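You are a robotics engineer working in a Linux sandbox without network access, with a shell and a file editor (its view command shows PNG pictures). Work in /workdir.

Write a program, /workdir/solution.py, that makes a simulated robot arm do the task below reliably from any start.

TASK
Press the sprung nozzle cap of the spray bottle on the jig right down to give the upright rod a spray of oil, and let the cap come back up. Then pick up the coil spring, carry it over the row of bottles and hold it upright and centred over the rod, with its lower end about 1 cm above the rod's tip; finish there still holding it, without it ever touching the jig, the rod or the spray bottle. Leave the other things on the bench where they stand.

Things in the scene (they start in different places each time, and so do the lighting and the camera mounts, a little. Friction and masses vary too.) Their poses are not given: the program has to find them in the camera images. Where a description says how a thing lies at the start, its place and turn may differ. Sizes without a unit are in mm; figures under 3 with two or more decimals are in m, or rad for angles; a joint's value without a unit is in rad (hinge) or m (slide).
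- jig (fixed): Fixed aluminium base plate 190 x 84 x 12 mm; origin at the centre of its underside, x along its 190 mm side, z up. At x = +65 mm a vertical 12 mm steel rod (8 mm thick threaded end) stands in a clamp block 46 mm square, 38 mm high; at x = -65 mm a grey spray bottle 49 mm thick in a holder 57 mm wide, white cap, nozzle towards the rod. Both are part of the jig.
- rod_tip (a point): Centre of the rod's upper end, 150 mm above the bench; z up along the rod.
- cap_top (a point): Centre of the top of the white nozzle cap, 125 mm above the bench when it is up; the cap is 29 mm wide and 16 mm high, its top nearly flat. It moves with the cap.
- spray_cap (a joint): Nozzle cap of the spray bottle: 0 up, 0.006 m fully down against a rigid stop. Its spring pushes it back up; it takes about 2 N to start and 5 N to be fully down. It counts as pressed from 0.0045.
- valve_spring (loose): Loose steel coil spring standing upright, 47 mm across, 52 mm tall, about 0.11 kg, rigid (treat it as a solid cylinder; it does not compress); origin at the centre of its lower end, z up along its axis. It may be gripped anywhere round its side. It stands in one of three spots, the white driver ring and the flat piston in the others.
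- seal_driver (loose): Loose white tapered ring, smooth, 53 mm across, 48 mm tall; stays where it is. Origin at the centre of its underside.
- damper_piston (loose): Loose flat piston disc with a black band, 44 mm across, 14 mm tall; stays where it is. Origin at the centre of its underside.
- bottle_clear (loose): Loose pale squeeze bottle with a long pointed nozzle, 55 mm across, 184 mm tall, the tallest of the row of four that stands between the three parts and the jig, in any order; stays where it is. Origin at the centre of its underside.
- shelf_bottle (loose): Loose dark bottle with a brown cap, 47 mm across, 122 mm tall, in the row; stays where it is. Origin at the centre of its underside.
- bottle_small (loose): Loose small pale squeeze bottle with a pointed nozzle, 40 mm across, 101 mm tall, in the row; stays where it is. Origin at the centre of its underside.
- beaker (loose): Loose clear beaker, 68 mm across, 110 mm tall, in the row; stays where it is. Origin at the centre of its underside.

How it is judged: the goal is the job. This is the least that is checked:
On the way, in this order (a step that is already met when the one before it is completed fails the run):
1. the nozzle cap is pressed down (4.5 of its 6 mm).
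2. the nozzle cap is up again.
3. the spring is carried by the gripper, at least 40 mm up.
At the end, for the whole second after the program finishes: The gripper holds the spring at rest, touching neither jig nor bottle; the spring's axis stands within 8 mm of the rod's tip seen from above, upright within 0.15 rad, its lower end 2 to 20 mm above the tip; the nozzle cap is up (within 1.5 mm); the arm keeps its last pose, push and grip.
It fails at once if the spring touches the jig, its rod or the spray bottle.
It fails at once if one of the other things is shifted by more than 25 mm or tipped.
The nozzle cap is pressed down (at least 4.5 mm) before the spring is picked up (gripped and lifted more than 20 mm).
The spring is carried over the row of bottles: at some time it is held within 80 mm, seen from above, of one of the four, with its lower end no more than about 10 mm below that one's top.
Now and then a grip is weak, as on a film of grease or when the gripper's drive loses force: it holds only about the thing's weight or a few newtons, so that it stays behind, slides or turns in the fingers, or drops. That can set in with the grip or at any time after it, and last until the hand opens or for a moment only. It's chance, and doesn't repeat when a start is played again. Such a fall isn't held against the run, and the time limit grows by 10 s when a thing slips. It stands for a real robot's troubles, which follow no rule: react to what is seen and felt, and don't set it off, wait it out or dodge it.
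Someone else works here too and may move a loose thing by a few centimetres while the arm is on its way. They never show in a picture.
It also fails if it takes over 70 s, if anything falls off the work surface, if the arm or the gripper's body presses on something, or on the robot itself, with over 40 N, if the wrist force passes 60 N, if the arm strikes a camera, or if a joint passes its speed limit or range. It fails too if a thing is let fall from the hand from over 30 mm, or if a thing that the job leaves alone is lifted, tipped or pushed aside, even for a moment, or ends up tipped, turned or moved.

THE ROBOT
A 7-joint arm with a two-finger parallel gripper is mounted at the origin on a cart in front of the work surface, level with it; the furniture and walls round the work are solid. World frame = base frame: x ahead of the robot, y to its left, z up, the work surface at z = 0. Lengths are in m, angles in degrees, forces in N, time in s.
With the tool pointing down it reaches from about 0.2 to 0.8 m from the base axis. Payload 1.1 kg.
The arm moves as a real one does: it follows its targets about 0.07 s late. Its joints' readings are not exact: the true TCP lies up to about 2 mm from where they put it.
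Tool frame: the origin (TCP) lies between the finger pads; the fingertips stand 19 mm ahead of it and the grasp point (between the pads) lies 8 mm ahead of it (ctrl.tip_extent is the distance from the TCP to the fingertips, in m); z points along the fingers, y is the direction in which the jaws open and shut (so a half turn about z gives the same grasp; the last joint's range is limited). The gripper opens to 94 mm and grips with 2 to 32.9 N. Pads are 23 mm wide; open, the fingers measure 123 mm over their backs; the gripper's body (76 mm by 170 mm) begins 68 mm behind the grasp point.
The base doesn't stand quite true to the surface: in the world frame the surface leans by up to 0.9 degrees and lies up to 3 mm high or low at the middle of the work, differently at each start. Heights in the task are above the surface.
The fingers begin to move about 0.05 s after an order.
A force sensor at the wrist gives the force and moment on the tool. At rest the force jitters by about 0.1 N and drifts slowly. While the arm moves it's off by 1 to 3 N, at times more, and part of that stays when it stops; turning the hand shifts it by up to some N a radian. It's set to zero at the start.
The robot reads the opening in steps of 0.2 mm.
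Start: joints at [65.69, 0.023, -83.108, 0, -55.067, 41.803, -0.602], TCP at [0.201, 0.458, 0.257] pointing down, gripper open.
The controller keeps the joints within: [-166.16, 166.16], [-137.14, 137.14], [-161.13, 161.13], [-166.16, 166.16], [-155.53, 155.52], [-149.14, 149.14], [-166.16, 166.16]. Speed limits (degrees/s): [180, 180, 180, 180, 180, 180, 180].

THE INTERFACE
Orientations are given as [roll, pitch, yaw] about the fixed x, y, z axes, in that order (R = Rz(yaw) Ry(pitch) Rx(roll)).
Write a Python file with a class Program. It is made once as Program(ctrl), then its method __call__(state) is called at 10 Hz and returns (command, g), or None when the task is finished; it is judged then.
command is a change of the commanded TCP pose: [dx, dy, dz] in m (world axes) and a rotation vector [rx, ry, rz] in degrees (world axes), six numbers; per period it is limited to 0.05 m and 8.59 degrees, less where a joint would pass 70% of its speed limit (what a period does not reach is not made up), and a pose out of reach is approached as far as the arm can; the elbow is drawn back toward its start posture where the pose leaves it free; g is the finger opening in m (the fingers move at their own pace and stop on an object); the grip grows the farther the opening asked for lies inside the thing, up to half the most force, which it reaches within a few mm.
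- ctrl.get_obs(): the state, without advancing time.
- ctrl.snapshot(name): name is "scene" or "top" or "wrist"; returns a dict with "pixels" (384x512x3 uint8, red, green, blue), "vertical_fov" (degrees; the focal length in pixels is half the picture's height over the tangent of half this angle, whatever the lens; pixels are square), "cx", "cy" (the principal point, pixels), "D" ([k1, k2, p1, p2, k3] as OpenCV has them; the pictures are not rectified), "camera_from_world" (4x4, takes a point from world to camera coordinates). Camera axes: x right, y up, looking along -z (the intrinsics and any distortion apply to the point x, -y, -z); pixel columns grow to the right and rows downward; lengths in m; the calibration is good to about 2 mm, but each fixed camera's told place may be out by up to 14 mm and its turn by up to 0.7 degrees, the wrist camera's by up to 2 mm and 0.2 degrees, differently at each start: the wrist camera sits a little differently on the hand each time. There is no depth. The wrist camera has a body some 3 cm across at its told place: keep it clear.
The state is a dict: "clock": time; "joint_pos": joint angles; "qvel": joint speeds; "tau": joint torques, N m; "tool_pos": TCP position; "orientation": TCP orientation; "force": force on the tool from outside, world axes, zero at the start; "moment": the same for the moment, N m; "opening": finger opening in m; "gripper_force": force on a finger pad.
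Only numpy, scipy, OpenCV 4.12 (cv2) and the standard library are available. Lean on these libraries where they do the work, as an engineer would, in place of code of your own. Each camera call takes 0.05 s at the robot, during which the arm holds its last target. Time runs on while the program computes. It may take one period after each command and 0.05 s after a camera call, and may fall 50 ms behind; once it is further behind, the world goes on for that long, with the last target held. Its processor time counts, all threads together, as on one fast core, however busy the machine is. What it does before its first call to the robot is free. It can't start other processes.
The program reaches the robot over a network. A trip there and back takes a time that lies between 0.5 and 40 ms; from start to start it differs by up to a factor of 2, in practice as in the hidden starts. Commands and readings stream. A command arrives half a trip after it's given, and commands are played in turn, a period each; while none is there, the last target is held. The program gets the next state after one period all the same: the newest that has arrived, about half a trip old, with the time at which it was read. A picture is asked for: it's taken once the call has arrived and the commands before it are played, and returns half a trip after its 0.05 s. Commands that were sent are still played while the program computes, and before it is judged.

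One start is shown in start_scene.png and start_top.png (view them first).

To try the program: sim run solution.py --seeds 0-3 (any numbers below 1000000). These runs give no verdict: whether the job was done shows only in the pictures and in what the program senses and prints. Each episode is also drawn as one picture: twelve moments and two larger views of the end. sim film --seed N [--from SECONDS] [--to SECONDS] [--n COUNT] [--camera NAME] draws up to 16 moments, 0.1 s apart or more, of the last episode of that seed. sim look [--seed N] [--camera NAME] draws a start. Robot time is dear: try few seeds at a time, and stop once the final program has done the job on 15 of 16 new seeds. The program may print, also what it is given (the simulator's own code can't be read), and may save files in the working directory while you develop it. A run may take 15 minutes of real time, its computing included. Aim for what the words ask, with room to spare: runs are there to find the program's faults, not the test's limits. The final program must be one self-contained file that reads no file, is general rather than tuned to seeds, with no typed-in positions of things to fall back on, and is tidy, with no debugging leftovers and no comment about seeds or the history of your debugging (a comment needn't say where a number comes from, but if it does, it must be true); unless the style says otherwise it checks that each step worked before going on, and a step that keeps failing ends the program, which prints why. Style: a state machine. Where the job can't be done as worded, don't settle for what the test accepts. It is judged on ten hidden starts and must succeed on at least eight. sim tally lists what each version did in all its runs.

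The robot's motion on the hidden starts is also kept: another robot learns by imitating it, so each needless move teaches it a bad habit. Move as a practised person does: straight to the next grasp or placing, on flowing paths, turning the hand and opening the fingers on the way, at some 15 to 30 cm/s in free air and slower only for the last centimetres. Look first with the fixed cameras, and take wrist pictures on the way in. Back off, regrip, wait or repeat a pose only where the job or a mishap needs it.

View /workdir/start_scene.png

View /workdir/start_top.png

```bash
cd /workdir; ls -la; sim --help; sim run --help; sim look --help; nproc; python3 -c "import cv2,scipy,matplotlib;print(cv2.__version__,scipy.__version__)"
```

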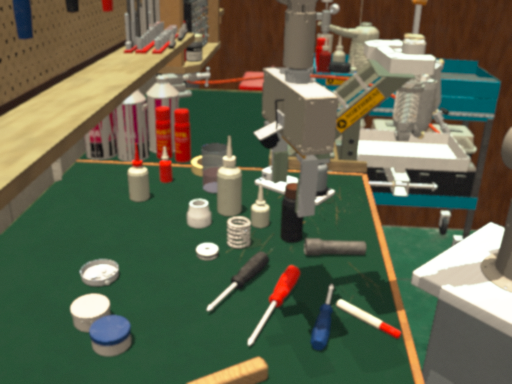

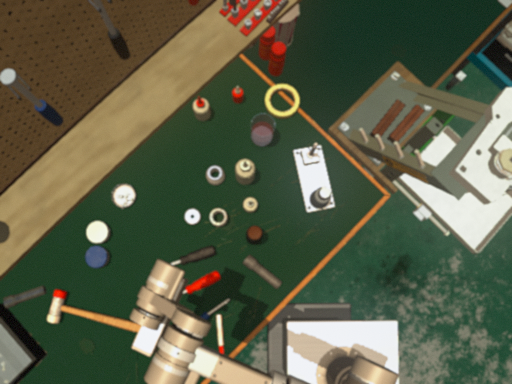

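```text
total 608
drwxr-xr-x  3 agent agent   4096 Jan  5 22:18 .
drwxr-xr-x 23 root  root    4096 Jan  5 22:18 ..
drwxr-xr-x  2 agent agent   4096 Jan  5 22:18 pics
-rw-r--r--  1 agent agent 278702 Jan  1  1970 start_scene.png
-rw-r--r--  1 agent agent 324666 Jan  1  1970 start_top.png
usage: sim [-h] {run,look,film,tally} ...

positional arguments:
  {run,look,film,tally}

options:
  -h, --help            show this help message and exit
usage: sim run [-h] [--seeds SEEDS] [--film] program

positional arguments:
  program

options:
  -h, --help     show this help message and exit
  --seeds SEEDS
  --film
usage: sim look [-h] [--seed SEED] [--camera CAMERA]

options:
  -h, --help       show this help message and exit
  --seed SEED
  --camera CAMERA
4
Traceback (most recent call last):
  File "<string>", line 1, in <module>
    import cv2,scipy,matplotlib;print(cv2.__version__,scipy.__version__)
    ^^^^^^^^^^^^^^^^^^^^^^^^^^^
ModuleNotFoundError: No module named 'matplotlib'
```

```bash
cd /workdir; mkdir -p data; cat > probe.py <<'E'
import pickle, numpy as np, hashlib, time
class Program:
    def __init__(s, ctrl):
        s.c=ctrl
    def __call__(s, st):
        d={n:s.c.snapshot(n) for n in ("top","scene","wrist")}
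        d['state']=st
        h=hashlib.md5(d['top']['camera_from_world'].tobytes() if hasattr(d['top']['camera_from_world'],'tobytes') else str(d['top']['camera_from_world']).encode()).hexdigest()[:6]
        pickle.dump(d,open(f'/workdir/data/start_{h}.pkl','wb'))
        print('ID',h)
        np.set_printoptions(precision=4,suppress=True)
        print(st, s.c.tip_extent)
        for n in ("top","scene","wrist"):
            print(n,{k:v for k,v in d[n].items() if k not in('pixels','camera_from_world')}); print(np.linalg.inv(d[n]['camera_from_world']))
        return None
E
time sim run probe.py --seeds 0-1; ls data pics
```

```text
seed 0: ran (1.47 s)
  peaks (forces smoothed over 0.04 s; joint_speed as a share of its limit): {'wrist_N': 0.02, 'joint_speed': 0.0}
  printed:
    ID 4bcf81
    {'clock': 0.0, 'joint_pos': array([ 65.689 ,   0.056 , -83.1648,   0.0055, -55.0797,  41.8011,
            -0.6003]), 'qvel': array([-0.1428, -0.0708, -0.0883, -0.0142,  0.0246,  0.1788,  0.0195]), 'tau': array([ -0.0509, -20.5529,  20.5598,  -0.4449,   1.3309,   0.0084,
             0.008 ]), 'tool_pos': array([0.2008, 0.4575, 0.2567]), 'orientation': array([ 179.9935,   -0.1014, -113.71  ]), 'force': array([0., 0., 0.]), 'moment': array([-0.0025, -0.0016, -0.0038]), 'gripper_force': 0.0, 'opening': 0.09405} 0.019
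    top {'vertical_fov': 42.53628542167183, 'cx': 249.93462102467345, 'cy': 194.37567598186004, 'D': array([-0.1231,  0.    ,  0.    ,  0.    ,  0.    ])}
    [[-0.0031  0.9856 -0.1691  0.2963]
     [-1.     -0.0042 -0.0061  0.2832]
     [-0.0067  0.1691  0.9856  1.4124]
     [ 0.      0.      0.      1.    ]]
    scene {'vertical_fov': 40.02100423309217, 'cx': 254.0327169854242, 'cy': 180.53386503706867, 'D': array([-0.1075,  0.    ,  0.    ,  0.    ,  0.    ])}
    [[-0.668   0.2808 -0.6891 -0.2794]
     [-0.7434 -0.2925  0.6015  0.9155]
     [-0.0327  0.9141  0.4041  0.5516]
     [ 0.      0.      0.      1.    ]]
    wrist {'vertical_fov': 65.71592873986336, 'cx': 257.7463072796812, 'cy': 191.21686583468735, 'D': array([-0.0757,  0.    ,  0.    ,  0.    ,  0.    ])}
    [[ 0.9158  0.3861  0.1109  0.2149]
     [-0.4017  0.8798  0.2541  0.5339]
     [ 0.0005 -0.2772  0.9608  0.3914]
     [ 0.      0.      0.      1.    ]]
seed 1: ran (1.47 s)
  peaks (forces smoothed over 0.04 s; joint_speed as a share of its limit): {'wrist_N': 0.01, 'joint_speed': 0.0}
  printed:
    ID 87a928
    {'clock': 0.0, 'joint_pos': array([ 65.6903,   0.0563, -83.1664,   0.005 , -55.0795,  41.8038,
            -0.602 ]), 'qvel': array([-0.1032, -0.0081,  0.1672,  0.1222,  0.0769,  0.1434,  0.0611]), 'tau': array([ -0.2014, -15.5283,  15.8121,  -0.4572,   1.3775,  -0.0122,
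             0.0079]), 'tool_pos': array([0.2008, 0.4574, 0.2567]), 'orientation': array([ 179.994 ,   -0.1059, -113.7072]), 'force': array([0., 0., 0.]), 'moment': array([ 0.0038, -0.0086,  0.0025]), 'gripper_force': 0.0, 'opening': 0.09405} 0.019
    top {'vertical_fov': 42.53628542167183, 'cx': 249.93462102467345, 'cy': 194.37567598186004, 'D': array([-0.1231,  0.    ,  0.    ,  0.    ,  0.    ])}
    [[-0.0188  0.9909 -0.1335  0.3032]
     [-0.9998 -0.0187  0.0022  0.2885]
     [-0.0003  0.1336  0.991   1.4013]
     [ 0.      0.      0.      1.    ]]
    scene {'vertical_fov': 40.02100423309217, 'cx': 254.0327169854242, 'cy': 180.53386503706867, 'D': array([-0.1075,  0.    ,  0.    ,  0.    ,  0.    ])}
    [[-0.6375  0.3121 -0.7044 -0.2532]
     [-0.7705 -0.2579  0.583   0.9412]
     [ 0.0003  0.9144  0.4049  0.5471]
     [ 0.      0.      0.      1.    ]]
    wrist {'vertical_fov': 65.71592873986336, 'cx': 257.7463072796812, 'cy': 191.21686583468735, 'D': array([-0.0757,  0.    ,  0.    ,  0.    ,  0.    ])}
    [[ 0.9158  0.3861  0.1109  0.2149]
     [-0.4017  0.8798  0.2541  0.5339]
     [ 0.0005 -0.2772  0.9608  0.3914]
     [ 0.      0.      0.      1.    ]]
2 run
data:
start_4bcf81.pkl
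start_87a928.pkl

pics:

real	0m6.156s
user	0m0.023s
sys	0m0.007s
```

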